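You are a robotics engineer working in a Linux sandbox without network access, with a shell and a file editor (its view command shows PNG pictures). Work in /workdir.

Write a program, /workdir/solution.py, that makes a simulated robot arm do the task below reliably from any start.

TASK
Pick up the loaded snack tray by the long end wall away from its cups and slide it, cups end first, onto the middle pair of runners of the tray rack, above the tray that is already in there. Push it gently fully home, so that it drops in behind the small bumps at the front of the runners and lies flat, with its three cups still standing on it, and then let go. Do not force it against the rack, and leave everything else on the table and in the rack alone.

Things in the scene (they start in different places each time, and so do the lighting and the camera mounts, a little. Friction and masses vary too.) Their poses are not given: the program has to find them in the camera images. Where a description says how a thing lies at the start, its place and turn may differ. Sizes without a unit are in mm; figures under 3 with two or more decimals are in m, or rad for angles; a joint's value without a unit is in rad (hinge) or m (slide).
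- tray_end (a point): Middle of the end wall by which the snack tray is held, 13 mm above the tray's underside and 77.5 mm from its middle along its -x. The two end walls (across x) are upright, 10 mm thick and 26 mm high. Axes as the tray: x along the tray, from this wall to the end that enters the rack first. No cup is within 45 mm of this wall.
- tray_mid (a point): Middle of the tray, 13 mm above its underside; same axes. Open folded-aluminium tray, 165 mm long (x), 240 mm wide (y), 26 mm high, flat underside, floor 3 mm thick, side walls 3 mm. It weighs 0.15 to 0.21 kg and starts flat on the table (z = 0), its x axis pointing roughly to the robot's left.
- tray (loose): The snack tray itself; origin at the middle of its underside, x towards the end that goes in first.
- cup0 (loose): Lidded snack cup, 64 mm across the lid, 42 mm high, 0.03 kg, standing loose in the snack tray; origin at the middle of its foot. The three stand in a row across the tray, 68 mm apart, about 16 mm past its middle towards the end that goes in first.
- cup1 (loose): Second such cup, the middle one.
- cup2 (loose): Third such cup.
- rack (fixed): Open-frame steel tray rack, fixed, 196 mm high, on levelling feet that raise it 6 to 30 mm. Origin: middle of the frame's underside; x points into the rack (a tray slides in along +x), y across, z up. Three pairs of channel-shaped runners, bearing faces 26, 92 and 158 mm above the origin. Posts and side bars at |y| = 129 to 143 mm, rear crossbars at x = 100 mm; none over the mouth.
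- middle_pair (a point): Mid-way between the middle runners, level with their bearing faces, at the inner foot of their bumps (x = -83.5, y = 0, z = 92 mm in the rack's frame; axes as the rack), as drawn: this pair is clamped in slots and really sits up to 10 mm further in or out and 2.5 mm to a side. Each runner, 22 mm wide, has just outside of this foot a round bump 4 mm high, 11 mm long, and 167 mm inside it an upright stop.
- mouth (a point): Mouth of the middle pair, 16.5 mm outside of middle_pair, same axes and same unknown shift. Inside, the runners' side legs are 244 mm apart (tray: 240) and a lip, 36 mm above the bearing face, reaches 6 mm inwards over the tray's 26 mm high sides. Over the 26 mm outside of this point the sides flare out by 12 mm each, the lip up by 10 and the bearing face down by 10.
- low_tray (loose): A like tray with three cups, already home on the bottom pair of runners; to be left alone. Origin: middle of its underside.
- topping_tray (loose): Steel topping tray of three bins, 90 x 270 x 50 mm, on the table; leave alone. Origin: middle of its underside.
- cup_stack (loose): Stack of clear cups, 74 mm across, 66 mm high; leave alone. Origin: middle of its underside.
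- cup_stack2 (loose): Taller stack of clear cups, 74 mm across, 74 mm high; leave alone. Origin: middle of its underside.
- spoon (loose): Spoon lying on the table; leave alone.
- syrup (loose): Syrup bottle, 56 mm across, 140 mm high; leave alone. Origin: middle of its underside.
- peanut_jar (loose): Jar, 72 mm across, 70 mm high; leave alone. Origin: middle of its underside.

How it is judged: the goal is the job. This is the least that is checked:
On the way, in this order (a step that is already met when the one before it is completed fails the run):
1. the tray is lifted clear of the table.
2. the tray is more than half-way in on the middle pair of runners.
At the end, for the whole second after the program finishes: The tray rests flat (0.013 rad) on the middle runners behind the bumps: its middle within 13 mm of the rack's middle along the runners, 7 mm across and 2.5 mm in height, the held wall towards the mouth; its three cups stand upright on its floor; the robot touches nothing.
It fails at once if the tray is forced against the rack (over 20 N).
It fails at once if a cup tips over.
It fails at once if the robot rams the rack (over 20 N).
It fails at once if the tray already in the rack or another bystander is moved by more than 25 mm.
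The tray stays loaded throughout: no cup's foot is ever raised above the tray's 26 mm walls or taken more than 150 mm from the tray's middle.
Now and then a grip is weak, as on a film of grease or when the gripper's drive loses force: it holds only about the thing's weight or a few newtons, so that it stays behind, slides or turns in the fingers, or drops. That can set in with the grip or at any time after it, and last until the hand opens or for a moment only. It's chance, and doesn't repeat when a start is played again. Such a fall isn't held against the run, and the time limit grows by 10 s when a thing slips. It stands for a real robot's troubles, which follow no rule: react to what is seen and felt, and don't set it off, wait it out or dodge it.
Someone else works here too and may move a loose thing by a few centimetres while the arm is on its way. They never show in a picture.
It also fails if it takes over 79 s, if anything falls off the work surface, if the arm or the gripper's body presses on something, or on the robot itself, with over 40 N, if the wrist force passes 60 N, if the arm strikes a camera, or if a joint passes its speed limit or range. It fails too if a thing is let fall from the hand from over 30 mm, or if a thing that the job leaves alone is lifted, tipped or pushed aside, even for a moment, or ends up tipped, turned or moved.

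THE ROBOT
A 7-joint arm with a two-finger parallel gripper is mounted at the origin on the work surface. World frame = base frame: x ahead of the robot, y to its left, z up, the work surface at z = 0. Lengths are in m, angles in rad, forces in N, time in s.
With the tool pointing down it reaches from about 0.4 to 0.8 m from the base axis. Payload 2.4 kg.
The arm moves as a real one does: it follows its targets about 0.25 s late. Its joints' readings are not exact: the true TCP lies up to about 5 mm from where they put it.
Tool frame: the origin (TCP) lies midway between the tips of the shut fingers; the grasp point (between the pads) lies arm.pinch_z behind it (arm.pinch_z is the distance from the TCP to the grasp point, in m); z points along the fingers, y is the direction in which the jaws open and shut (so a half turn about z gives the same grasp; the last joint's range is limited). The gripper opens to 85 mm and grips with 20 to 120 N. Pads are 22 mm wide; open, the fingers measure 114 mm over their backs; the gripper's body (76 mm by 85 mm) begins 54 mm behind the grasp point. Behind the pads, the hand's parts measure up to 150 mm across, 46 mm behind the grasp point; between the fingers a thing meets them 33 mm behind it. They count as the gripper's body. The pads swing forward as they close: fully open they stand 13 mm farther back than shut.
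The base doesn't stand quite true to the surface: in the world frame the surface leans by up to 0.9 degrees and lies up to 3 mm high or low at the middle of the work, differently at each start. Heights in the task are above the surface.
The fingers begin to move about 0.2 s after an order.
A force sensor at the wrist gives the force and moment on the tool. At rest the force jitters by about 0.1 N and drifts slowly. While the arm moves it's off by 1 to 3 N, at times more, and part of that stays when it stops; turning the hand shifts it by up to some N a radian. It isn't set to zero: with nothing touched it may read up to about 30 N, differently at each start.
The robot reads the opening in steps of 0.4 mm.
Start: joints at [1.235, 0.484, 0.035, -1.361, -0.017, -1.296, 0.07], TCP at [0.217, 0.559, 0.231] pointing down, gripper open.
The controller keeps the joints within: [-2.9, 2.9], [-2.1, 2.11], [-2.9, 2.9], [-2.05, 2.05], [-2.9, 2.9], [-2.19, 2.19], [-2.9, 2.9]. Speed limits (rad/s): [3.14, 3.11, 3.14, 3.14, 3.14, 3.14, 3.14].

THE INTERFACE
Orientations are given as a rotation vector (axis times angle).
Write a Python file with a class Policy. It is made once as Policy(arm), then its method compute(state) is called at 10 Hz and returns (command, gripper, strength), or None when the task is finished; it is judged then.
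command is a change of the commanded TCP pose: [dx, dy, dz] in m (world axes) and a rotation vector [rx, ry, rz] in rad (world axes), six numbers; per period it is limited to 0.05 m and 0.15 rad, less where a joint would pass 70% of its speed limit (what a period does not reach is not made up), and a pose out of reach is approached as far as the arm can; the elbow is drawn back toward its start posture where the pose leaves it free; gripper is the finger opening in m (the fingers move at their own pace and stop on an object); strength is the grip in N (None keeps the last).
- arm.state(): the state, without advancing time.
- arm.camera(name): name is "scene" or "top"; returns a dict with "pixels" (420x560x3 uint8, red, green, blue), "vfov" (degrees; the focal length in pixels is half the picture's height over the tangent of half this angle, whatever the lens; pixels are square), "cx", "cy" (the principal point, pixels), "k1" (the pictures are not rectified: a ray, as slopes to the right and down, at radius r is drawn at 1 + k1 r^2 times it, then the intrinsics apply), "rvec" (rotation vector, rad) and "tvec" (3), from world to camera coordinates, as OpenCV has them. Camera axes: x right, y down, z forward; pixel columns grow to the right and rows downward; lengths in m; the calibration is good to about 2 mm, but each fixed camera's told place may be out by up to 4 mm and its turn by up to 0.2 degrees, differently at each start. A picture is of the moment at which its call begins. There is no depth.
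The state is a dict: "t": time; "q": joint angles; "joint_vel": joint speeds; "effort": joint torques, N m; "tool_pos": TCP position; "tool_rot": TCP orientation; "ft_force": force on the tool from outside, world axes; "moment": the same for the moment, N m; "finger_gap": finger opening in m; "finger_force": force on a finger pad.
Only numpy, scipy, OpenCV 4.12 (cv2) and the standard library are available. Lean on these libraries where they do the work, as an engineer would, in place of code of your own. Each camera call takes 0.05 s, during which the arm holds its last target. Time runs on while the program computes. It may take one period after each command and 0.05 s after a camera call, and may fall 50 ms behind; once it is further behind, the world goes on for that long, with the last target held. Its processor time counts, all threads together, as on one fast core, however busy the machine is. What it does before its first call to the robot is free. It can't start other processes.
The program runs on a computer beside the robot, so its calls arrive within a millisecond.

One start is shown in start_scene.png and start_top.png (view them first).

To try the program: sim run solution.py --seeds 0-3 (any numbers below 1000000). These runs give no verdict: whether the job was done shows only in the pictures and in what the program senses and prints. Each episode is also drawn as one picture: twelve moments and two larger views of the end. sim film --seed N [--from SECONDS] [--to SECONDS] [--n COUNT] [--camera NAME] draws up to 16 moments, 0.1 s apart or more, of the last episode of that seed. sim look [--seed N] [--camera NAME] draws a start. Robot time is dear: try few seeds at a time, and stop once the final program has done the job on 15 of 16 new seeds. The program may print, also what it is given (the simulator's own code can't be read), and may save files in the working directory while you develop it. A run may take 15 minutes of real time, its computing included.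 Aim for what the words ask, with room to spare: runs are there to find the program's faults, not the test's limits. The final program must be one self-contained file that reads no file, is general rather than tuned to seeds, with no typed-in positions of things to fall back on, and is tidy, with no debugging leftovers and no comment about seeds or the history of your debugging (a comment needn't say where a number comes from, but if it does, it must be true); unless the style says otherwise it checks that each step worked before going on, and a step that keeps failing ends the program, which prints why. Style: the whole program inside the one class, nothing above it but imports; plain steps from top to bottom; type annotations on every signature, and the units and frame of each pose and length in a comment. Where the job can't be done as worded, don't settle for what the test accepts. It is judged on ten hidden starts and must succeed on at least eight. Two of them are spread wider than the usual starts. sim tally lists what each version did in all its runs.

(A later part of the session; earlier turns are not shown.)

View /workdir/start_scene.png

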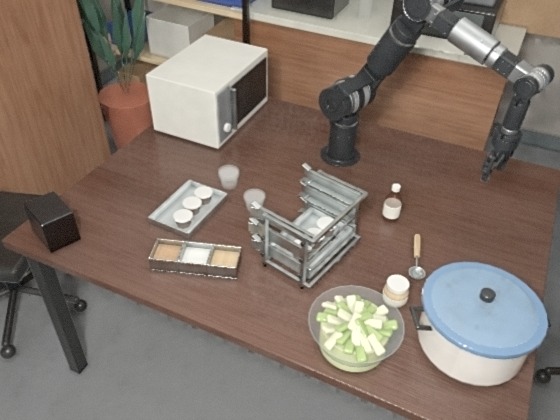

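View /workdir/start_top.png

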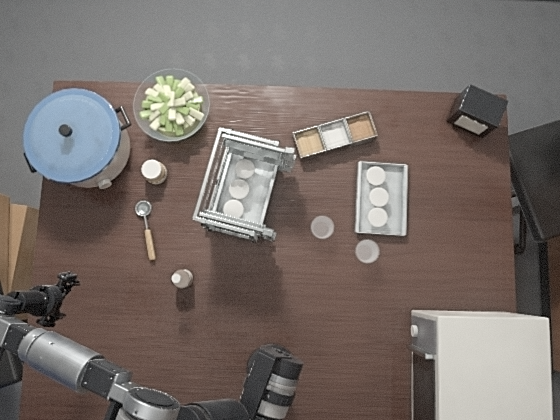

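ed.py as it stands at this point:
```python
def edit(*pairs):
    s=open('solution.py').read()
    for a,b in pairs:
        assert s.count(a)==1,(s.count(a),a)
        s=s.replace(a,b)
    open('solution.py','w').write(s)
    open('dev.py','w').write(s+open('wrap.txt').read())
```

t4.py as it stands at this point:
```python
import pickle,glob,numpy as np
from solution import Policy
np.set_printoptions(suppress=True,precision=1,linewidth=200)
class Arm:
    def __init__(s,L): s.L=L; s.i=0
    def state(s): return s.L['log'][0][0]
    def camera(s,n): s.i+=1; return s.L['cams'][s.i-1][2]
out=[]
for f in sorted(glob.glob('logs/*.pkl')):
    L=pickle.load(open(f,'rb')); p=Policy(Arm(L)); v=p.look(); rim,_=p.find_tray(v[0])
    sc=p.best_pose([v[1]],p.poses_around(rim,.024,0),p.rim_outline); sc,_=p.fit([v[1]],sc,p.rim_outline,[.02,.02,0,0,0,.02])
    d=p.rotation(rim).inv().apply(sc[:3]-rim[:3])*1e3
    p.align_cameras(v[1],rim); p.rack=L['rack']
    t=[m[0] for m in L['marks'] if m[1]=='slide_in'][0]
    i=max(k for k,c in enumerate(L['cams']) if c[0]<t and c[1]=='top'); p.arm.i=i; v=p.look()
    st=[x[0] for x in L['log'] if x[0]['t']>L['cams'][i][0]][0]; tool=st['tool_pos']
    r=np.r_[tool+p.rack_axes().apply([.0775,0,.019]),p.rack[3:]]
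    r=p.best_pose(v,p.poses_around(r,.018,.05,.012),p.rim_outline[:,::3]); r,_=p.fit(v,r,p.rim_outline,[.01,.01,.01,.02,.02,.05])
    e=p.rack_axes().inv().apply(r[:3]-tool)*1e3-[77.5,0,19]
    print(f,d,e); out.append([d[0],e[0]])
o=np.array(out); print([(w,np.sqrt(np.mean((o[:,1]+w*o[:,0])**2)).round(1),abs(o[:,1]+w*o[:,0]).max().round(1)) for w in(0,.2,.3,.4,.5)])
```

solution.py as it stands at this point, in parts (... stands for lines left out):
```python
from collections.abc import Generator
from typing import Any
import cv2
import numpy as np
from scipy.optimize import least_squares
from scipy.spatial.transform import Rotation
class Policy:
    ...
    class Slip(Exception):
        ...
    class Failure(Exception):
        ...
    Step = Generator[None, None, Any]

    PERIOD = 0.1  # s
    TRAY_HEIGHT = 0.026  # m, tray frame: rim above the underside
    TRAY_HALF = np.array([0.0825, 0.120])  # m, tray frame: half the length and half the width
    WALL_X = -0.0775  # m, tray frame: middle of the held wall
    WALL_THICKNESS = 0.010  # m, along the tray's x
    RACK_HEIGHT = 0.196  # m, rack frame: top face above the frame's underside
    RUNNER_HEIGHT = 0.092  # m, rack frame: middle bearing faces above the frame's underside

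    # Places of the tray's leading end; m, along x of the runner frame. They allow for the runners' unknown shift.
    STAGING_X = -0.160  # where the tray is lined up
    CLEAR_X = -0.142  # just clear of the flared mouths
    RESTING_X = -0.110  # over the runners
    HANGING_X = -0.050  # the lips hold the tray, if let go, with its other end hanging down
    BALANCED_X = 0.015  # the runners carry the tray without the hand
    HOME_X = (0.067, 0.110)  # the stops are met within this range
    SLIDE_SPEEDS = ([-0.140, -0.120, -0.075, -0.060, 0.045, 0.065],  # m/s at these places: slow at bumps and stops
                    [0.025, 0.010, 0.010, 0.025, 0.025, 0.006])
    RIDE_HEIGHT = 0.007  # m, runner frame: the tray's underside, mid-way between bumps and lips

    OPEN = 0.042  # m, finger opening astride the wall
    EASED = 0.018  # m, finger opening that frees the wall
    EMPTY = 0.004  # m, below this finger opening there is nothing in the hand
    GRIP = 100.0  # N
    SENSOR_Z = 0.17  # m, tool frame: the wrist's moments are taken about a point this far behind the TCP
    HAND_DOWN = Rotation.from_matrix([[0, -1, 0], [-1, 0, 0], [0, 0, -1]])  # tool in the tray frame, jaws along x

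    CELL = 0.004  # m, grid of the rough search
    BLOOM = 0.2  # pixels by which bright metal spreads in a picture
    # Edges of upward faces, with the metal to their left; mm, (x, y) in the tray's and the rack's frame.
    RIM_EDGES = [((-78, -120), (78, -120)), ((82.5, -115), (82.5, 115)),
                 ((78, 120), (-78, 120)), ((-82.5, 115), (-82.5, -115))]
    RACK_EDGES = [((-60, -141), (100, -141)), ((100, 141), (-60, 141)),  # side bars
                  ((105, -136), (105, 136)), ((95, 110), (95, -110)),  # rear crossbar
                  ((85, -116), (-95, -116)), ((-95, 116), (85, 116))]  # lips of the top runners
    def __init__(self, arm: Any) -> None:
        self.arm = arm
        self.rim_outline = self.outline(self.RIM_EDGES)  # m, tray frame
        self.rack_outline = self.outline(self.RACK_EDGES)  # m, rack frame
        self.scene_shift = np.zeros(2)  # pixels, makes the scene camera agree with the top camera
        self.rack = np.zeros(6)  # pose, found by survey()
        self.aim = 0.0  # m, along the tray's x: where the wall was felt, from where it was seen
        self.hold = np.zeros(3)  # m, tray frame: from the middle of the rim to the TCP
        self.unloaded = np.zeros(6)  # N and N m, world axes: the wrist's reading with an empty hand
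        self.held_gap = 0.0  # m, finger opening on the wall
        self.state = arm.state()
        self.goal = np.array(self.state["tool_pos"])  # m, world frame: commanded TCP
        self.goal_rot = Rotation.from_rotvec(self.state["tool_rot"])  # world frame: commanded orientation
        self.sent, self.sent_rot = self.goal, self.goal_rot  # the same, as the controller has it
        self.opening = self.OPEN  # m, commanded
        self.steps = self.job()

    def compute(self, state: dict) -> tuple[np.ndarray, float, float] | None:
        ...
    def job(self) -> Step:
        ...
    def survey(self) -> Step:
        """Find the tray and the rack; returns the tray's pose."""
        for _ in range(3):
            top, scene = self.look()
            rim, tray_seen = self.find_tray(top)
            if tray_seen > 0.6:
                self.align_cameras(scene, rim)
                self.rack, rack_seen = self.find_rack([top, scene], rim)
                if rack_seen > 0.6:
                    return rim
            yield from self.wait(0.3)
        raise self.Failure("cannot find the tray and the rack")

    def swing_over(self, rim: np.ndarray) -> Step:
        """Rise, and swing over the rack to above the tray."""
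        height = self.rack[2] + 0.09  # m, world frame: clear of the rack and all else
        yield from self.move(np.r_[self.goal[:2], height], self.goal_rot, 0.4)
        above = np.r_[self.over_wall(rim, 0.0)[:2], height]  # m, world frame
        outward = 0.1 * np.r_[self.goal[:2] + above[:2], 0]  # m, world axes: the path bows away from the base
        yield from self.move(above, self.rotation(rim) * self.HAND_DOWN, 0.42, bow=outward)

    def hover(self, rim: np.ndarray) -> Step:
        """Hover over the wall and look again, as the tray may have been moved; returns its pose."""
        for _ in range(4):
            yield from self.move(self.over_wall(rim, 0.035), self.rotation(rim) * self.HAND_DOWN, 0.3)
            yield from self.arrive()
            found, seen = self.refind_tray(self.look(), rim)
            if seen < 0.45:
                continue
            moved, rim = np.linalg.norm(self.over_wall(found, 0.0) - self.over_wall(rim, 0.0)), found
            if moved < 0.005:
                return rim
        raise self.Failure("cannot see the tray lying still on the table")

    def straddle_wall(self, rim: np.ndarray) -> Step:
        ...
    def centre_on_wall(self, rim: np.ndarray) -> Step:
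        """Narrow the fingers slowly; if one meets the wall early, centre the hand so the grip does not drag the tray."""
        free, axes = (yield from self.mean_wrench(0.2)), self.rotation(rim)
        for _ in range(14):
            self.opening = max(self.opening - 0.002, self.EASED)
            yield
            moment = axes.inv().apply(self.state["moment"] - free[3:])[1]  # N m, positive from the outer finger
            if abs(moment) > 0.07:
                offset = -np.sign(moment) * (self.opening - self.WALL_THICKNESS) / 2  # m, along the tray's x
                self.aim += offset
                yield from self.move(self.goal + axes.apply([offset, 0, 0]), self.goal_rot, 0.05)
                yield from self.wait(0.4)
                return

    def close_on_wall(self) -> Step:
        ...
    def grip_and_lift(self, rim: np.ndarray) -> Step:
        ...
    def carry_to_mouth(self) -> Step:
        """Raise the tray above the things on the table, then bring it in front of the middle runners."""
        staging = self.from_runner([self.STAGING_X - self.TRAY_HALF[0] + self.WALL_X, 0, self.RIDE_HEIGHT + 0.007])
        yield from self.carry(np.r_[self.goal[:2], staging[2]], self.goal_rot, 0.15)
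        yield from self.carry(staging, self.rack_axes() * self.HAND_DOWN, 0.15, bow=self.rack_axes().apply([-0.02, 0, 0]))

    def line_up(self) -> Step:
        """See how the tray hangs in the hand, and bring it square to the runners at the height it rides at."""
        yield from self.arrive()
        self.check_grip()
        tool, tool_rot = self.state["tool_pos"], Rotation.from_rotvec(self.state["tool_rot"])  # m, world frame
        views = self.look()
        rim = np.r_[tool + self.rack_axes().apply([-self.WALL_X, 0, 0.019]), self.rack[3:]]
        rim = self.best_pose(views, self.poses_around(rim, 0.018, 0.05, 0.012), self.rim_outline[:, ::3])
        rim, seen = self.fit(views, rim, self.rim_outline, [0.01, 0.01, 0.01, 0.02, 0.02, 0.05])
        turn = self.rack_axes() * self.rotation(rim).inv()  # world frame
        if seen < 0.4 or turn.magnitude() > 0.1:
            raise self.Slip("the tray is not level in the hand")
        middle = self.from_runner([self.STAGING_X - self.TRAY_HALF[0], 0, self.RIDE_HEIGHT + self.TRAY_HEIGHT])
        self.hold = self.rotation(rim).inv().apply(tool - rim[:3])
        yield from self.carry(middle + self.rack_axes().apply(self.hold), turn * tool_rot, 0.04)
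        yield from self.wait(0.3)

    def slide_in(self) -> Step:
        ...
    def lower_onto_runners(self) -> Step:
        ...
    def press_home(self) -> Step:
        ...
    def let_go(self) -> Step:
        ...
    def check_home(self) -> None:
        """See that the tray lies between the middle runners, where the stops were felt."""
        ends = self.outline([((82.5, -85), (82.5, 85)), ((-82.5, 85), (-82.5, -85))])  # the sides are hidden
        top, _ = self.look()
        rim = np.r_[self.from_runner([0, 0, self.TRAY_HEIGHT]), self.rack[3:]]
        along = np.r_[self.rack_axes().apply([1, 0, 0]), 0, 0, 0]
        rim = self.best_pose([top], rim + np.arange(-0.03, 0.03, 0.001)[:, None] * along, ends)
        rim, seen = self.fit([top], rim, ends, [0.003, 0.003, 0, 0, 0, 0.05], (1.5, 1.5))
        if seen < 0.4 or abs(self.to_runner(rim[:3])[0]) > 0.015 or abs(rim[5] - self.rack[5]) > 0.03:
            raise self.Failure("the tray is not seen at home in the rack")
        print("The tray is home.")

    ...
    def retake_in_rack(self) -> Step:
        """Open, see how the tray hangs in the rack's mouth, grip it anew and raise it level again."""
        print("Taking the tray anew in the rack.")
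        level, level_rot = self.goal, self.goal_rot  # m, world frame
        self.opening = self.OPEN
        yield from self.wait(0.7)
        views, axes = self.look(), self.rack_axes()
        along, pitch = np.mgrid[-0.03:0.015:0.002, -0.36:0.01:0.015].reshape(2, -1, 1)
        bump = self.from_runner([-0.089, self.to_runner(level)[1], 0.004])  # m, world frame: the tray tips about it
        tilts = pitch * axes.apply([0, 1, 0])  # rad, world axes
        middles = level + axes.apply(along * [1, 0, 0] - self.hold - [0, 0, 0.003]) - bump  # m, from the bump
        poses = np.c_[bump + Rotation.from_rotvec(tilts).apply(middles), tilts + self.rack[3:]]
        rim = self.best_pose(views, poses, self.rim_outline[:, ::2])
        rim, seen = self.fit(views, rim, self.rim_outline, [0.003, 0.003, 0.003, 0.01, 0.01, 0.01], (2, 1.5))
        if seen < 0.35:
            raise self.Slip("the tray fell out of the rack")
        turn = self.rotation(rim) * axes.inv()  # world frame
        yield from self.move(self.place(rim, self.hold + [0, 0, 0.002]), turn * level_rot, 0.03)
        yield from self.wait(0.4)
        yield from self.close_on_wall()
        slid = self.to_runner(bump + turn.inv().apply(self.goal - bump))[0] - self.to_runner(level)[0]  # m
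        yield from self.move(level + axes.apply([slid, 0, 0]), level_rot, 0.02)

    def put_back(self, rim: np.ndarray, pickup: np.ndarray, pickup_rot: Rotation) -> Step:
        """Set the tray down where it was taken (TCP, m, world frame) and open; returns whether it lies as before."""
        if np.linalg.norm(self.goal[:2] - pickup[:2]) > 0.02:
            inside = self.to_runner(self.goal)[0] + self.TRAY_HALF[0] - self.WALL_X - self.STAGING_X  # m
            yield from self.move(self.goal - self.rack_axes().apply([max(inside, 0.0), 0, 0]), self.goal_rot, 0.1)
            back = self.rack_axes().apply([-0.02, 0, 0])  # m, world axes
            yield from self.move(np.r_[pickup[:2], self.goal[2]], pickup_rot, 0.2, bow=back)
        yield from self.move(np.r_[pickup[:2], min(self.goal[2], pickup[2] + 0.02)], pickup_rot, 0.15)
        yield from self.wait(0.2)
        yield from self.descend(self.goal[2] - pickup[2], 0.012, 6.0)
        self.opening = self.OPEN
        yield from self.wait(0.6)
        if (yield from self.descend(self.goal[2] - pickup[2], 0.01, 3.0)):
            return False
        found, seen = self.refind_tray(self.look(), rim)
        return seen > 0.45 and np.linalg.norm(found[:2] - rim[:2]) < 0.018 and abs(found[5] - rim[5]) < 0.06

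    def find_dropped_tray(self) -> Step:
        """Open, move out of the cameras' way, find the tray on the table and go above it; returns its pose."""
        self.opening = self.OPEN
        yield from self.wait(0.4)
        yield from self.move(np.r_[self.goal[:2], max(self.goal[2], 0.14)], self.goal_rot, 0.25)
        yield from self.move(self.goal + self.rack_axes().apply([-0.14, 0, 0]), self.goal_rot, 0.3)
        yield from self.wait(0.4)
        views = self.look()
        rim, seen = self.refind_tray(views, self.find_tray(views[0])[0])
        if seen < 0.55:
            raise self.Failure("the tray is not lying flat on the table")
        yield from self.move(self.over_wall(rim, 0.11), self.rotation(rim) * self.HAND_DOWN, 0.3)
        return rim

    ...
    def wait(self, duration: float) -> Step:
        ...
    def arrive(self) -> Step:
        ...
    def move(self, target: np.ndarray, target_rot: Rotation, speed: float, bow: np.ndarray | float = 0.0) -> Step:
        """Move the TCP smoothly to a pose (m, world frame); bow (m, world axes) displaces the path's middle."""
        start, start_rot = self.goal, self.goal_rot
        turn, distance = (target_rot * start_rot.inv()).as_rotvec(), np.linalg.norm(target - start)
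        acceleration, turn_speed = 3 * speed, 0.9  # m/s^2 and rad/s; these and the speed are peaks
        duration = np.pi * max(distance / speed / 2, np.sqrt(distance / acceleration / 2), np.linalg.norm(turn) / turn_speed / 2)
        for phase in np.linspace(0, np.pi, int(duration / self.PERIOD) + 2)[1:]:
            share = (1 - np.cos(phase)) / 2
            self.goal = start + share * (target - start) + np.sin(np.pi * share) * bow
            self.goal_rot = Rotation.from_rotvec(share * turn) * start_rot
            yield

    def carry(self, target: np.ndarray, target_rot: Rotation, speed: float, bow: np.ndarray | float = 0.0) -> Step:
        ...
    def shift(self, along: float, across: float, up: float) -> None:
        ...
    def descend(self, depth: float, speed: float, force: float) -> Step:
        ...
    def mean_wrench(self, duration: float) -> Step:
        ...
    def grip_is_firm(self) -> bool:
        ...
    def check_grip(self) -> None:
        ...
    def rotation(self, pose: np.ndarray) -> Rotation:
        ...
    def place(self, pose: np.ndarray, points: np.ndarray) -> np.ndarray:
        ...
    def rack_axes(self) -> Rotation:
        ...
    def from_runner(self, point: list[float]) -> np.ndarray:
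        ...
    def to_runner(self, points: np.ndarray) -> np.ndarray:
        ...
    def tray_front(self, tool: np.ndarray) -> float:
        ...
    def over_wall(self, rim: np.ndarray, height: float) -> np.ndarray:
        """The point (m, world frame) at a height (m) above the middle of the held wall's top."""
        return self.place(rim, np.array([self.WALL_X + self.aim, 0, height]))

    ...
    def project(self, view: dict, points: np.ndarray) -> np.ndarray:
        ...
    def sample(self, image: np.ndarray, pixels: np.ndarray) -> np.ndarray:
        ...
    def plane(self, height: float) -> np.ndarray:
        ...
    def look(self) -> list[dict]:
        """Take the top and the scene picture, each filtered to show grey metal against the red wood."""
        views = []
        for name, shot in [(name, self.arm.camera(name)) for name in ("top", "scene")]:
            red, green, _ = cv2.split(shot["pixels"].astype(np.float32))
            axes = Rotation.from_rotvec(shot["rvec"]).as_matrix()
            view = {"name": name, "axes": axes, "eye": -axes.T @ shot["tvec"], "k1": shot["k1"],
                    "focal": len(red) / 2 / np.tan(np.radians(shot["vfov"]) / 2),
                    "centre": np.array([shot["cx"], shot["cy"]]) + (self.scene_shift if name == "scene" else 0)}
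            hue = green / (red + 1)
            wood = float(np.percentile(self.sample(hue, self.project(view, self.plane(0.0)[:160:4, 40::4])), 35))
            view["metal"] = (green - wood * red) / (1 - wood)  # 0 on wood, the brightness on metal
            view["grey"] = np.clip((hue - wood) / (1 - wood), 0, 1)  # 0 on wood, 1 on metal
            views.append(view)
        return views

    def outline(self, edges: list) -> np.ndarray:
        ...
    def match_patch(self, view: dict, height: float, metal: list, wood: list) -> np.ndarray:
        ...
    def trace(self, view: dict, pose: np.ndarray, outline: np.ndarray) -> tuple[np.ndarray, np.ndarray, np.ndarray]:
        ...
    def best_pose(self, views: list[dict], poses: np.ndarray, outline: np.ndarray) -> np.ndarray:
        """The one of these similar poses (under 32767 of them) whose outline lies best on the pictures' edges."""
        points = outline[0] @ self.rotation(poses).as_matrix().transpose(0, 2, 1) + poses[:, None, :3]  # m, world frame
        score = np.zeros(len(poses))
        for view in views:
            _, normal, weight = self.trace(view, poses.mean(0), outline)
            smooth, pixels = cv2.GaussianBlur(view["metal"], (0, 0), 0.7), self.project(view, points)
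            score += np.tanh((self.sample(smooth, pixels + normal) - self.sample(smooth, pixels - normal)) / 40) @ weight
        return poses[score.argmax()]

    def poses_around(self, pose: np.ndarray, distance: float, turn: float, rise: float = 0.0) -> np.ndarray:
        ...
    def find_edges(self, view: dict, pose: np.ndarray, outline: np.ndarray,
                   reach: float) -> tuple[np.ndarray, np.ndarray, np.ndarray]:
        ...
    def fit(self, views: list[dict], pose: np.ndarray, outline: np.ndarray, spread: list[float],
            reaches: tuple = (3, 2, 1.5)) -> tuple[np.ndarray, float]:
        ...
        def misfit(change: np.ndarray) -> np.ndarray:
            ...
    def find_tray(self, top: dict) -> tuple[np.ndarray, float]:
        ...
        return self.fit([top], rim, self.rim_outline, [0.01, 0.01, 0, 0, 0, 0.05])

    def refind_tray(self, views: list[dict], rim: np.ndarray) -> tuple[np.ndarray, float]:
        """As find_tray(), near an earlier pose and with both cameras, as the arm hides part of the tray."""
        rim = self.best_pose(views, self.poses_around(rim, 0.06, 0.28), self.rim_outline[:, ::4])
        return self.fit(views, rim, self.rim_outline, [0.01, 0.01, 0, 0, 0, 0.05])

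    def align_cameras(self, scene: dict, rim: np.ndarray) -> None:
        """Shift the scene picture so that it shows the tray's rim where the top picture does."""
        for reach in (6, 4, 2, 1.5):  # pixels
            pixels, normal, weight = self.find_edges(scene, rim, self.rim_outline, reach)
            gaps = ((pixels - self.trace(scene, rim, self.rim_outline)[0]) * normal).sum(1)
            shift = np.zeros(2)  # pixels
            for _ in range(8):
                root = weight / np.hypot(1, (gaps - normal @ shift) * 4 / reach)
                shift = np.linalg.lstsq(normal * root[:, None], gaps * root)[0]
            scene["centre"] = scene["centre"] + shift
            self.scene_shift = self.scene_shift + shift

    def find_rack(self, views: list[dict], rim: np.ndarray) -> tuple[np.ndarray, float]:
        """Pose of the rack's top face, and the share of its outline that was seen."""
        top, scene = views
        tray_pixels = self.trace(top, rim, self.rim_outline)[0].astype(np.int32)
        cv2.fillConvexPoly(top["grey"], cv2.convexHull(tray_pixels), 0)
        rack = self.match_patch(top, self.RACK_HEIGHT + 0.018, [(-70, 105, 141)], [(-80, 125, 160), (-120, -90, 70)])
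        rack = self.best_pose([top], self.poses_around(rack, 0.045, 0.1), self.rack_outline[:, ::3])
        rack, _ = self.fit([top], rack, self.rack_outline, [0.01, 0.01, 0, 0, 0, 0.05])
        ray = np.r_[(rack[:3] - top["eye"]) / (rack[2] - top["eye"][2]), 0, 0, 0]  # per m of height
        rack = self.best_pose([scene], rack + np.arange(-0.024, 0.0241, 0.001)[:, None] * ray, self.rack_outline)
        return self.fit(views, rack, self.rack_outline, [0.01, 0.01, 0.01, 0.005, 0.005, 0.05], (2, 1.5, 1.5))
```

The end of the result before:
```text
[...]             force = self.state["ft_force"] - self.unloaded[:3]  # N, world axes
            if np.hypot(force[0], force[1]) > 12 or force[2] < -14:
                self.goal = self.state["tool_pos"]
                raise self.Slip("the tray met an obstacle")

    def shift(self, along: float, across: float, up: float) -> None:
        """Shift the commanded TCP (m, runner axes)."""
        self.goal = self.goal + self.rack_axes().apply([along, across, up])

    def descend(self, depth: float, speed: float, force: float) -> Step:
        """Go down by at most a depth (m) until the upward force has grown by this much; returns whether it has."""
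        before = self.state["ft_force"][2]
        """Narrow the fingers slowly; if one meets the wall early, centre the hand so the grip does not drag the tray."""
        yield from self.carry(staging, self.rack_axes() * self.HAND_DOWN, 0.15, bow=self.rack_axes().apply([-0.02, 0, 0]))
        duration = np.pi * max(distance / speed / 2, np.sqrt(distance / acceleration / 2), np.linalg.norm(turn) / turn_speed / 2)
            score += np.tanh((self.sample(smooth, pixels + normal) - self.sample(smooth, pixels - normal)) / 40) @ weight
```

```bash
cd /workdir; python3 - <<'E'
from ed import edit
edit(('"""Narrow the fingers slowly; if one meets the wall early, centre the hand so the grip does not drag the tray."""','"""Narrow the fingers slowly; if one meets the wall early, centre the hand, so as not to drag the tray."""'),
('''        yield from self.carry(staging, self.rack_axes() * self.HAND_DOWN, 0.15, bow=self.rack_axes().apply([-0.02, 0, 0]))
''','''        back = self.rack_axes().apply([-0.02, 0, 0])  # m, world axes: the path bows away from the rack
        yield from self.carry(staging, self.rack_axes() * self.HAND_DOWN, 0.15, bow=back)
'''),
('''        staging = self.from_runner([self.STAGING_X - self.TRAY_HALF[0] + self.WALL_X, 0, self.RIDE_HEIGHT + 0.007])
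''','''        wall = self.STAGING_X - self.TRAY_HALF[0] + self.WALL_X  # m, along x of the runner frame
        staging = self.from_runner([wall, 0, self.RIDE_HEIGHT + 0.007])  # m, world frame
'''),
('''        duration = np.pi * max(distance / speed / 2, np.sqrt(distance / acceleration / 2), np.linalg.norm(turn) / turn_speed / 2)
''','''        duration = np.pi / 2 * max(distance / speed, np.sqrt(2 * distance / acceleration),
                                   np.linalg.norm(turn) / turn_speed)
'''),
('''            score += np.tanh((self.sample(smooth, pixels + normal) - self.sample(smooth, pixels - normal)) / 40) @ weight
''','''            rise = self.sample(smooth, pixels + normal) - self.sample(smooth, pixels - normal)
            score += np.tanh(rise / 40) @ weight
'''),
('''        rim = np.r_[tool + self.rack_axes().apply([-self.WALL_X, 0, 0.019]), self.rack[3:]]
''','''        rim = np.r_[tool + self.rack_axes().apply([-self.WALL_X, 0, 0.019]), self.rack[3:]]  # expected pose
'''),
('''        middle = self.from_runner([self.STAGING_X - self.TRAY_HALF[0], 0, self.RIDE_HEIGHT + self.TRAY_HEIGHT])
''','''        height = self.RIDE_HEIGHT + self.TRAY_HEIGHT  # m, runner frame: of the rim
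        middle = self.from_runner([self.STAGING_X - self.TRAY_HALF[0], 0, height])  # m, world frame
'''),
('''self.rack[3:]]
        along = np.r_[self.rack_axes().apply([1, 0, 0]), 0, 0, 0]
''','''self.rack[3:]]  # expected pose
        along = np.r_[self.rack_axes().apply([1, 0, 0]), 0, 0, 0]  # change of pose per m along the runners
'''),
('''(-82.5, -85))])  # the sides are hidden''','''(-82.5, -85))])  # m, tray frame: end walls'''),
('''0.015].reshape(2, -1, 1)
''','''0.015].reshape(2, -1, 1)  # m and rad, runner axes
'''),
('''- self.STAGING_X  # m
''','''- self.STAGING_X  # m, along x
'''),
('''self.to_runner(level)[0]  # m
''','''self.to_runner(level)[0]  # m, along x
'''),
('''- bump  # m, from the bump''','''- bump  # m, world axes'''),
)
E
awk 'length>120' solution.py; mkdir -p looks; for s in $(seq 100 179); do f=$(sim look --seed $s --camera top | awk '{print $2}'); mv $f looks/$s.png; done
cat > t5.py <<'E'
import pickle,glob,numpy as np,cv2
from solution import Policy
d=pickle.load(open('data/s4.pkl','rb'))
class Arm:
    def state(s): return d['st']
    def camera(s,n): return dict(d['cams'][0][n],pixels=s.im) if n=='top' else d['cams'][0][n]
R=[]
for f in sorted(glob.glob('looks/*.png')):
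    a=Arm(); a.im=cv2.imread(f)[...,::-1]; p=Policy(a); top=p.look()[0]; rim,q=p.find_tray(top)
    cv2.fillConvexPoly(top["grey"], cv2.convexHull(p.trace(top, rim, p.rim_outline)[0].astype(np.int32)), 0)
    r0=p.match_patch(top, .214, [(-70, 105, 141)], [(-80, 125, 160), (-120, -90, 70)])
    r=p.best_pose([top], p.poses_around(r0, 0.045, 0.1), p.rack_outline[:, ::3])
    r,q2=p.fit([top], r, p.rack_outline, [0.01, 0.01, .01, 0, 0, 0.05])
    R.append([int(f[6:9]),*rim[[0,1,5]],q,*r[[0,1,5]],q2,*abs(r-r0)[[0,1,5]]])
R=np.array(R);np.set_printoptions(suppress=True,precision=3,linewidth=200)
print(R.min(0));print(R.max(0));print(R[np.argsort(R[:,4])[:4]]);print(R[np.argsort(R[:,8])[:6]])
E
python3 t5.py
```

```text
[100.      0.425  -0.433   1.249   0.688   0.45    0.032   1.217   0.881   0.      0.      0.   ]
[179.      0.609  -0.194   1.955   1.      0.634   0.254   1.734   1.      0.029   0.036   0.069]
[[142.      0.591  -0.282   1.677   0.688   0.569   0.165   1.699   0.948   0.009   0.027   0.029]
 [130.      0.527  -0.338   1.346   0.797   0.54    0.136   1.43    0.995   0.008   0.002   0.017]
 [114.      0.481  -0.433   1.331   0.805   0.565   0.139   1.535   0.933   0.013   0.021   0.017]
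 [101.      0.574  -0.272   1.249   0.805   0.59    0.121   1.685   0.959   0.022   0.001   0.01 ]]
[[113.      0.511  -0.259   1.341   1.      0.536   0.122   1.734   0.881   0.004   0.      0.006]
 [116.      0.443  -0.227   1.925   1.      0.584   0.171   1.553   0.891   0.016   0.025   0.035]
 [128.      0.546  -0.275   1.725   1.      0.517   0.047   1.524   0.917   0.001   0.001   0.006]
 [144.      0.518  -0.293   1.301   1.      0.528   0.11    1.263   0.922   0.      0.004   0.006]
 [150.      0.553  -0.218   1.732   1.      0.575   0.113   1.574   0.927   0.015   0.005   0.003]
 [103.      0.564  -0.292   1.918   1.      0.556   0.17    1.276   0.927   0.008   0.028   0.02 ]]
```

```bash
cd /workdir; cat > t6.py <<'E'
exec(open('t5.py').read().split('R=[]')[0])
I=[]
for k in(142,130,114,101):
    a=Arm(); a.im=cv2.imread(f'looks/{k}.png')[...,::-1]; p=Policy(a); top=p.look()[0]; rim,q=p.find_tray(top)
    uv=p.trace(top,rim,p.rim_outline)[0]; c=uv.mean(0).astype(int)
    im=cv2.resize(a.im[...,::-1],None,fx=4,fy=4,interpolation=cv2.INTER_CUBIC)
    for u in uv: cv2.circle(im,tuple((u*4+1.5).round().astype(int).tolist()),1,(0,0,255),-1)
    I.append(im[c[1]*4-220:c[1]*4+220,c[0]*4-200:c[0]*4+200])
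cv2.imwrite('m.png',np.hstack(I))
E
python3 t6.py
```

View /workdir/m.png

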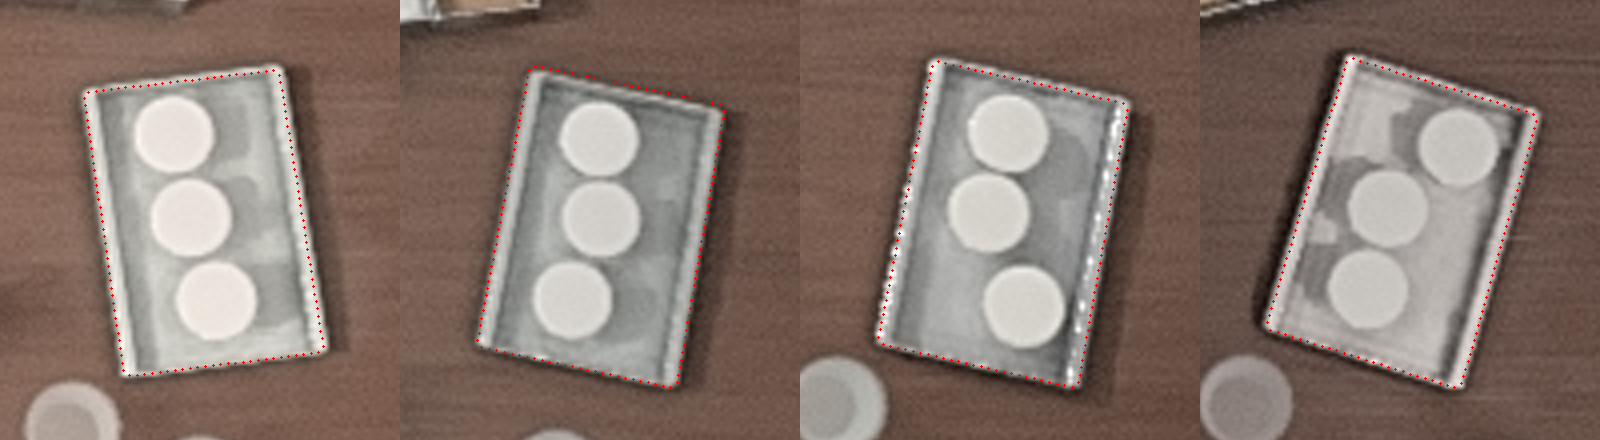

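```bash
cd /workdir; cat > t7.py <<'E'
exec(open('t5.py').read().split('R=[]')[0])
I=[]
for f in sorted(glob.glob('looks/*.png')):
    a=Arm(); a.im=cv2.imread(f)[...,::-1]; p=Policy(a); top=p.look()[0]; rim,q=p.find_tray(top)
    y,x=np.mgrid[-130:130:2,-90:90:2]/1e3; G=np.stack([x,y,x*0+.01],-1)
    I.append(p.sample(np.ascontiguousarray(a.im[...,::-1]),p.project(top,p.place(rim,G.reshape(-1,3))).reshape(*x.shape,2)))
cv2.imwrite('m.png',np.vstack([np.hstack(I[i:i+16]) for i in range(0,80,16)]))
E
python3 t7.py
```

View /workdir/m.png

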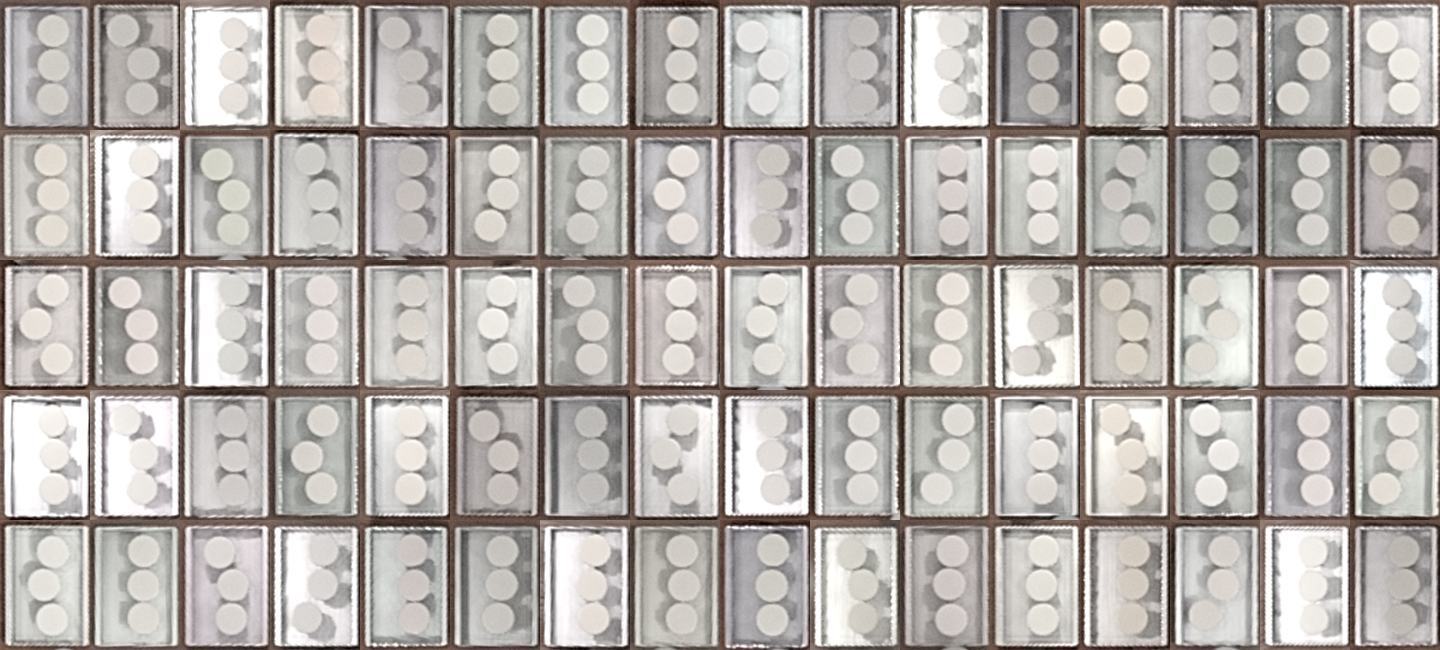

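```bash
cd /workdir; python3 - <<'E'
from ed import edit
edit(('''                if rack_seen > 0.6:
                    return rim
''','''                if rack_seen > 0.6:
                    self.choose_side(self.find_cups([top, scene], rim))
                    return rim
'''),
('''    def swing_over''','''    def choose_side(self, cups: np.ndarray) -> None:
        """Shift the grip along the wall as far as the inner finger needs to clear the cups (m, tray frame)."""
        sides = np.linspace(-0.055, 0.055, 23)  # m, along the tray's y
        gap_x = np.maximum(cups[:, 0] - self.WALL_X - self.FINGER_ROOM[0], 0)  # m, tray frame
        gap_y = np.maximum(abs(cups[:, 1] - sides[:, None]) - self.FINGER_ROOM[1], 0)  # m, tray frame
        clearance = np.hypot(gap_x, gap_y).min(1) - self.LID_RADIUS  # m
        self.side = sides[np.argmax(np.minimum(clearance, 0.006) - 0.06 * abs(sides - self.side))]

    def swing_over'''),
('''            found, seen = self.refind_tray(self.look(), rim)
            if seen < 0.45:
                continue
            moved, rim = np.linalg.norm(self.over_wall(found, 0.0) - self.over_wall(rim, 0.0)), found
            if moved < 0.005:
''','''            views = self.look()
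            found, seen = self.refind_tray(views, rim)
            if seen < 0.45:
                continue
            rim = found
            self.choose_side(self.find_cups(views, rim))
            if np.linalg.norm(self.over_wall(rim, 0.035) - self.goal) < 0.006:
'''),
('[self.WALL_X + self.aim, 0, height]','[self.WALL_X + self.aim, self.side, height]'),
("above the middle of the held wall's top","above the place where the wall is to be gripped"),
('[wall, 0, self.RIDE_HEIGHT + 0.007]','[wall, self.side, self.RIDE_HEIGHT + 0.007]'),
('[-self.WALL_X, 0, 0.019]','[-self.WALL_X, -self.side, 0.019]'),
('''        self.hold = np.zeros''','''        self.side = 0.0  # m, along the tray's y: where the wall is gripped, from its middle
        self.hold = np.zeros'''),
('''    RACK_HEIGHT = ''','''    LID_RADIUS = 0.032  # m
    LID_HEIGHT = 0.019  # m, tray frame: the cups' lids above the rim
    RACK_HEIGHT = '''),
('''    GRIP = 100.0''','''    FINGER_ROOM = (0.047, 0.016)  # m, tray frame: the open inner finger's reach from the TCP, along x and y
    GRIP = 100.0'''),
('''            view["grey"] =''','''            view["light"] = green
            view["grey"] ='''),
('''    def align_cameras''','''    def find_cups(self, views: list[dict], rim: np.ndarray) -> np.ndarray:
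        """Middles (x, y in m, tray frame) of the three cups, by the round edges of their lids."""
        middles = np.mgrid[-0.044:0.045:0.002, -0.088:0.089:0.002].reshape(2, -1).T  # m, tray frame
        angles = np.linspace(0, 2 * np.pi, 28, endpoint=False)
        rays = np.c_[np.cos(angles), np.sin(angles)]
        score = np.zeros(len(middles))
        for view in views:
            inner, outer = (
                self.sample(view["light"], self.project(view, self.place(rim, np.c_[
                    (middles[:, None] + radius * rays).reshape(-1, 2), np.full(len(middles) * 28, self.LID_HEIGHT)
                ])).reshape(-1, 28, 2)) for radius in (self.LID_RADIUS - 0.004, self.LID_RADIUS + 0.003))
            score += np.tanh(abs(inner - outer) / 25).mean(1) - np.tanh(abs(inner - np.roll(inner, 1, 1)) / 15).mean(1)
        cups = []
        for _ in range(3):
            cups.append(middles[score.argmax()])
            score[np.linalg.norm(middles - cups[-1], axis=1) < 0.056] = -np.inf
        return np.array(cups)

    def align_cameras'''),
('self.poses_around(rack, 0.045, 0.1)','self.poses_around(rack, 0.056, 0.14)'),
)
s=open('solution.py').read()
a=s.index('        score = np.zeros(len(middles))');b=s.index('        cups = []')
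edit((s[a:b],'''        rings = []  # m, world frame: for each middle, points just inside and just outside of its lid's edge
        for radius in (self.LID_RADIUS - 0.004, self.LID_RADIUS + 0.003):
            points = np.insert(middles[:, None] + radius * rays, 2, self.LID_HEIGHT, axis=2)  # m, tray frame
            rings.append(self.place(rim, points.reshape(-1, 3)).reshape(points.shape))
        score = np.zeros(len(middles))
        for view in views:  # a lid is even within, and differs from what is around it
            inner, outer = (self.sample(view["light"], self.project(view, ring)) for ring in rings)
            score += np.tanh(abs(inner - outer) / 25).mean(1) - np.tanh(abs(inner - np.roll(inner, 1, 1)) / 15).mean(1)
'''))
E
cat > t7.py <<'E'
exec(open('t5.py').read().split('R=[]')[0])
import time
I=[]
def tile(p,v,im,rim,cups):
    y,x=np.mgrid[-130:130:2,-90:90:2]/1e3; G=np.stack([x,y,x*0+.019],-1)
    t=p.sample(np.ascontiguousarray(im[...,::-1]),p.project(v,p.place(rim,G.reshape(-1,3))).reshape(*x.shape,2))
    for c in cups: cv2.circle(t,(round(c[0]*500+45),round(c[1]*500+65)),16,(0,0,255),1)
    s=round(p.side*500+65); cv2.rectangle(t,(6,s-8),(30,s+8),(255,0,0),1); I.append(t)
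for f in sorted(glob.glob('looks/*.png')):
    a=Arm(); a.im=cv2.imread(f)[...,::-1]; p=Policy(a); top=p.look()[0]; rim,q=p.find_tray(top)
    cups=p.find_cups([top],rim); p.choose_side(cups); tile(p,top,a.im,rim,cups)
    if p.side: print(f,round(p.side,3),end='; ')
class A2:
    def __init__(s,L): s.L=L; s.i=0
    def state(s): return s.L['log'][0][0]
    def camera(s,n): s.i+=1; return s.L['cams'][s.i-1][2]
for f in sorted(glob.glob('logs/*.pkl')):
    L=pickle.load(open(f,'rb')); p=Policy(A2(L)); v=p.look(); rim,_=p.find_tray(v[0]); p.align_cameras(v[1],rim)
    c1=p.find_cups(v,rim); v2=p.look(); t=time.time(); c2=p.find_cups(v2,rim); t=time.time()-t; p.choose_side(c2)
    print(f,abs(c1[c1[:,1].argsort()]-c2[c2[:,1].argsort()]).max().round(3),round(t,2)); tile(p,v[0],L['cams'][0][2]['pixels'],rim,c2)
I+=[I[0]*0]*(96-len(I))
cv2.imwrite('m.png',cv2.resize(np.vstack([np.hstack(I[i:i+16]) for i in range(0,96,16)]),None,fx=1.3,fy=1.3))
E
python3 t7.py
```

View /workdir/m.png

```text
looks/123.png 0.05; looks/128.png -0.05; looks/132.png 0.05; looks/137.png 0.04; looks/140.png 0.04; looks/141.png 0.05; looks/151.png -0.05; looks/155.png 0.045; looks/164.png 0.04; logs/05724.pkl 0.002 0.02
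logs/09740.pkl 0.002 0.02
logs/14078.pkl 0.002 0.02
logs/16418.pkl 0.002 0.02
logs/17065.pkl 0.002 0.02
logs/17379.pkl 0.002 0.02
logs/17601.pkl 0.002 0.02
logs/19602.pkl 0.004 0.02
logs/20176.pkl 0.004 0.02
logs/21321.pkl 0.002 0.02
logs/21952.pkl 0.002 0.02
logs/32980.pkl 0.002 0.02
```

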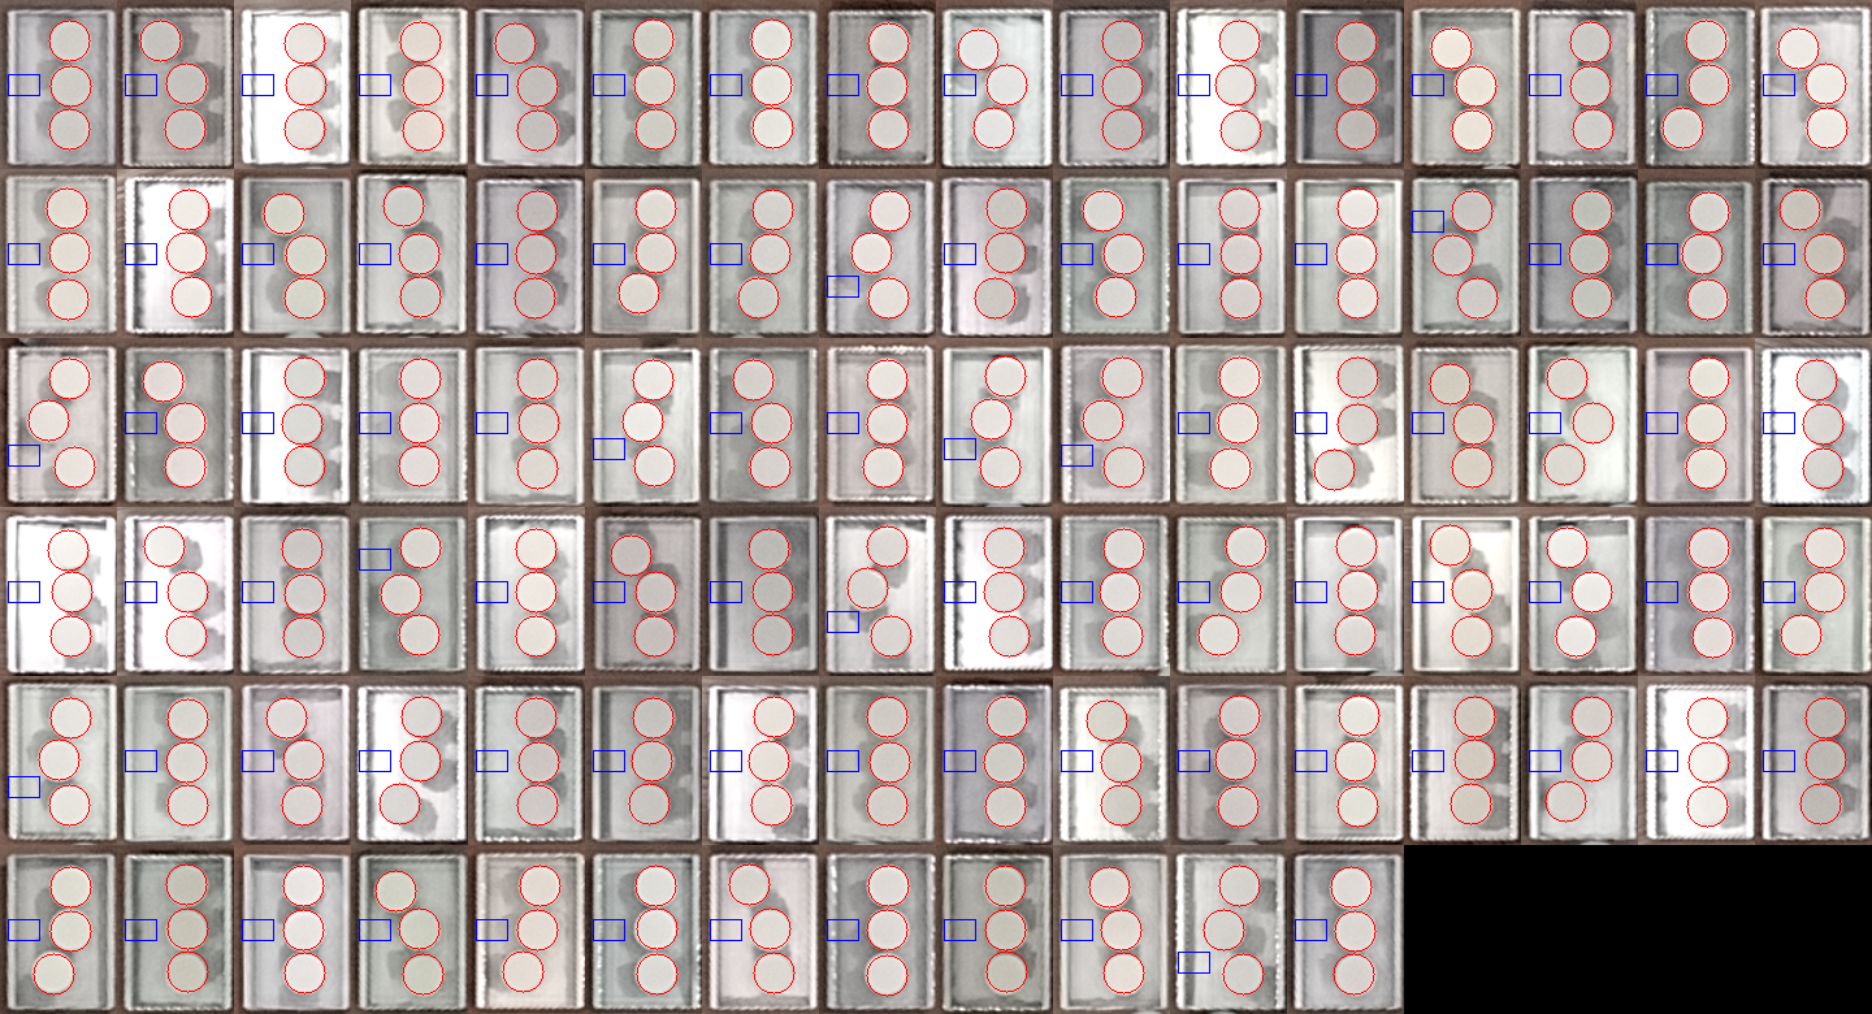

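```bash
cd /workdir; for s in 132 151 12; do sim run dev.py --seeds $s | grep -v printed; done
```

```text
seed 132: ran (46.28 s, 0.28 s of it while the program computed)
  peaks (forces smoothed over 0.04 s; joint_speed as a share of its limit): {'wrist_N': 7.44, 'joint_speed': 0.25}
    tag 18653
       fit t6.6 [-433.3   -7.8 -116.7] [ 0.66  0.01 22.76] 0.84 tcp-> [ 90.7 -15.9 -35.8]
    12.1 straddle_wall tcp [-523.8    8.3 -107. ] front -441.3 F [-0.4 -0.3 -0.6] [1.3 1.6 6.5]
    13.7 centre_on_wall tcp [-523.8    8.4 -106.4] front -441.3 F [-0.2 -0.1  0. ] [0.1 0.  0.4]
       fit t19.9 [-242.1    2.3    5.6] [-0.16  0.4  -0.17] 0.8 tcp-> [ 78.2 -47.8  16.7]
    36.5 slide_in tcp [-83.2  47.5  16.9] front 77.5 F [-6.7 -0.5 -0.4] [0.3 0.7 0.9]
    39.0 lower_onto_runners tcp [-83.8  47.3   9.5] front 76.9 F [ 0.  -0.5 -1.1] [8.1 0.7 4.3]
    41.8 press_home tcp [-79.4  47.4  11.5] front 81.4 F [-7.  -1.7 -6.5] [0.3 0.  0. ]
       fit t44.9 [-6.9 -0.  -0. ] [-0.    0.    0.25] 0.8 tcp-> [ 296.1  -47.6 -106.3]
    The tray is home.
seed 132 drawn, picture: /workdir/pics/film_41_132.png
1 run
seed 151: ran (48.02 s, 0.32 s of it while the program computed)
  peaks (forces smoothed over 0.04 s; joint_speed as a share of its limit): {'wrist_N': 10.23, 'joint_speed': 0.24}
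    tag 05122
       fit t6.5 [-397.3  -12.4 -112.7] [ 0.46 -0.32 11.39] 0.81 tcp-> [ 66.3  64.6 -34. ]
    12.4 straddle_wall tcp [-462.9  -76.6 -108. ] front -380.4 F [-0.7 -0.6 -0.5] [1.6 2.8 9.9]
    14.7 centre_on_wall tcp [-466.8  -77.4 -107.1] front -384.3 F [-0.6 -0.5 -0.1] [0.1 0.2 0.6]
       fit t20.3 [-239.4    2.3    7.9] [-0.59 -0.65 -0.31] 0.74 tcp-> [81.1 52.2 19.6]
    38.3 slide_in tcp [-78.2 -52.7  14.1] front 85.4 F [-5.9 -1.4 -0.5] [0.1 0.8 0.9]
    40.7 lower_onto_runners tcp [-78.9 -53.1   7. ] front 84.7 F [ 0.  -1.4 -0.8] [6.  0.  3.7]
    43.5 press_home tcp [-74.5 -52.9   8.6] front 89.1 F [-5.8 -0.  -2.5] [1.1 2.  0.5]
       fit t46.6 [ 1.7  0.  -0. ] [-0.    0.   -0.13] 0.96 tcp-> [ 299.6   52.7 -102.8]
    The tray is home.
seed 151 drawn, picture: /workdir/pics/film_42_151.png
1 run
seed 12: ran (45.8 s, 0.3 s of it while the program computed)
  peaks (forces smoothed over 0.04 s; joint_speed as a share of its limit): {'wrist_N': 14.78, 'joint_speed': 0.26}
    tag 21952
       fit t6.0 [-330.    16.8 -105.4] [ 0.45 -0.33  4.72] 0.77 tcp-> [ 81.9 -42.8 -35.1]
    11.7 straddle_wall tcp [-411.3   60.4  -99.1] front -328.8 F [-0.5 -0.3 -0.4] [ 2.   2.  14.1]
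    13.9 centre_on_wall tcp [-415.2   60.   -98.4] front -332.7 F [-0.7 -0.3 -0.5] [0.1 0.1 0.2]
       fit t19.0 [-239.     0.3    6.2] [ 0.11  0.45 -0.14] 0.79 tcp-> [ 81.5 -49.7  18.2]
    36.5 slide_in tcp [-82.   50.3  14.1] front 82.0 F [-6.7 -0.5 -0.6] [0.3 1.8 1. ]
    38.5 lower_onto_runners tcp [-82.9  50.2   8.5] front 81.1 F [ 0.  -0.1 -1.1] [8.3 1.7 2.9]
    41.3 press_home tcp [-78.2  50.4   9.6] front 85.8 F [-6.6 -2.5 -5.6] [0.4 0.2 0.1]
       fit t44.4 [-3.5  0.1 -0. ] [ 0.   -0.    0.06] 1.0 tcp-> [ 299.   -50.7 -103.2]
    The tray is home.
seed 12 drawn, picture: /workdir/pics/film_43_12.png
1 run
```

View /workdir/pics/film_41_132.png

```bash
cd /workdir; awk 'length>120' solution.py; sim run solution.py --seeds 2000-2007 | grep -v printed
```

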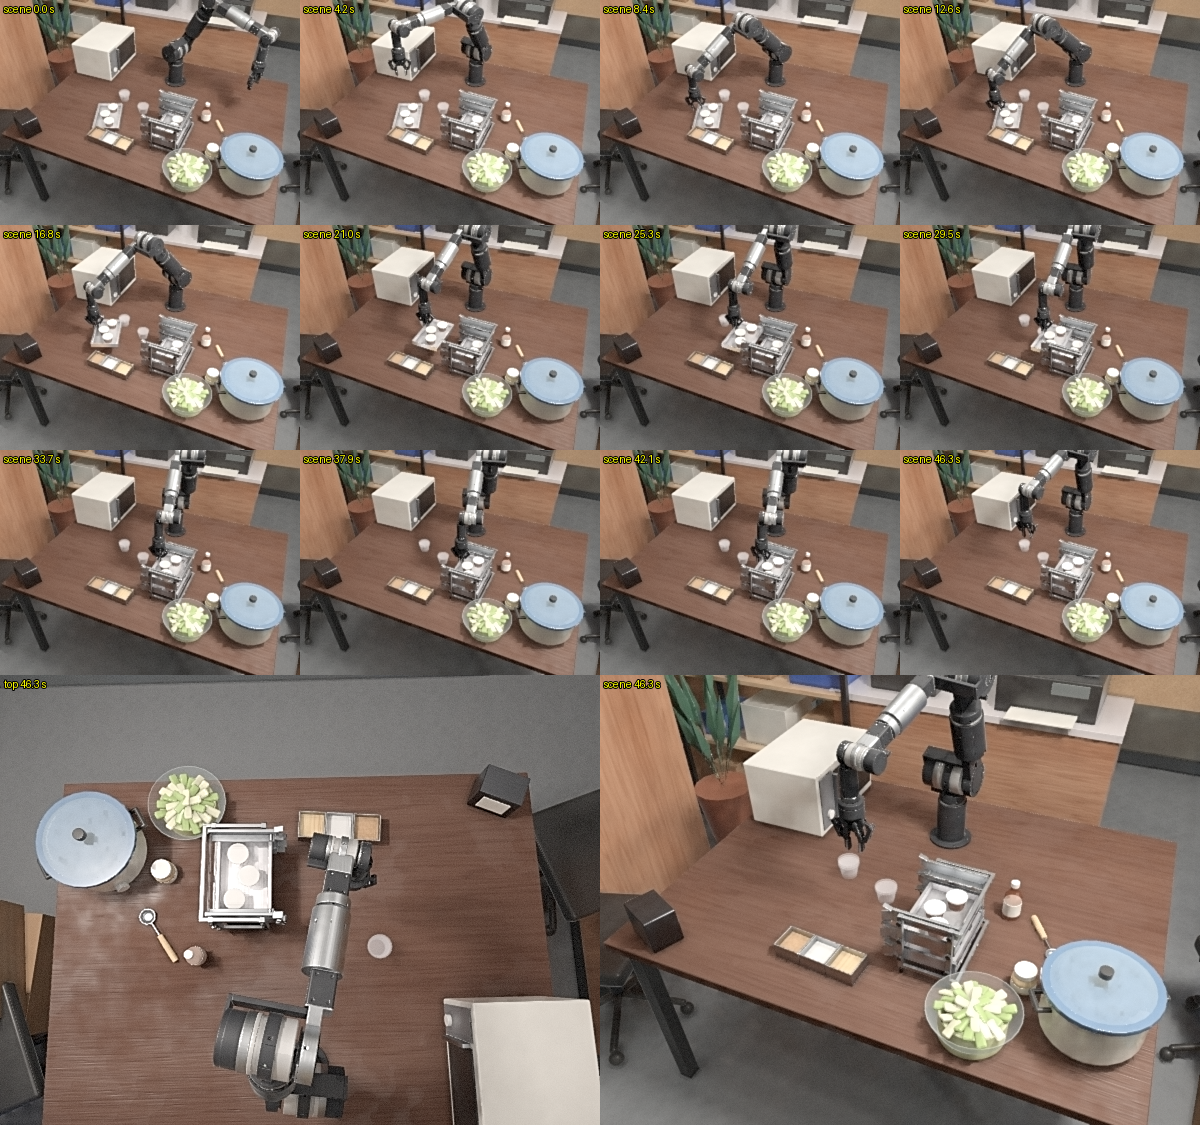

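```text
seed 2000: ran (45.33 s, 0.33 s of it while the program computed)
  peaks (forces smoothed over 0.04 s; joint_speed as a share of its limit): {'wrist_N': 8.2, 'joint_speed': 0.25}
    The tray is home.
seed 2001: ran (33.24 s, 0.34 s of it while the program computed)
  peaks (forces smoothed over 0.04 s; joint_speed as a share of its limit): {'wrist_N': 10.51, 'joint_speed': 0.23}
    Stopped: the tray keeps catching on the runners.
seed 2002: ran (50.17 s, 0.37 s of it while the program computed)
  peaks (forces smoothed over 0.04 s; joint_speed as a share of its limit): {'wrist_N': 7.84, 'joint_speed': 0.25}
    The tray is home.
seed 2003: ran (48.14 s, 0.34 s of it while the program computed)
  peaks (forces smoothed over 0.04 s; joint_speed as a share of its limit): {'wrist_N': 10.34, 'joint_speed': 0.25}
    The tray is home.
seed 2004: ran (47.42 s, 0.32 s of it while the program computed)
  peaks (forces smoothed over 0.04 s; joint_speed as a share of its limit): {'wrist_N': 8.67, 'joint_speed': 0.23}
    The tray is home.
seed 2005: ran (51.47 s, 0.27 s of it while the program computed)
  peaks (forces smoothed over 0.04 s; joint_speed as a share of its limit): {'wrist_N': 8.27, 'joint_speed': 0.27}
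    The tray is home.
seed 2006: ran (50.11 s, 0.31 s of it while the program computed)
  peaks (forces smoothed over 0.04 s; joint_speed as a share of its limit): {'wrist_N': 10.57, 'joint_speed': 0.26}
    The tray is home.
seed 2007: ran (49.29 s, 0.29 s of it while the program computed)
  peaks (forces smoothed over 0.04 s; joint_speed as a share of its limit): {'wrist_N': 8.57, 'joint_speed': 0.25}
    The tray is home.
seed 2000 drawn, picture: /workdir/pics/film_51_2000.png
seed 2001 drawn, picture: /workdir/pics/film_51_2001.png
seed 2002 drawn, picture: /workdir/pics/film_51_2002.png
seed 2003 drawn, picture: /workdir/pics/film_51_2003.png
seed 2004 drawn, picture: /workdir/pics/film_51_2004.png
seed 2005 drawn, picture: /workdir/pics/film_51_2005.png
seed 2006 drawn, picture: /workdir/pics/film_51_2006.png
seed 2007 drawn, picture: /workdir/pics/film_51_2007.png
8 run
```

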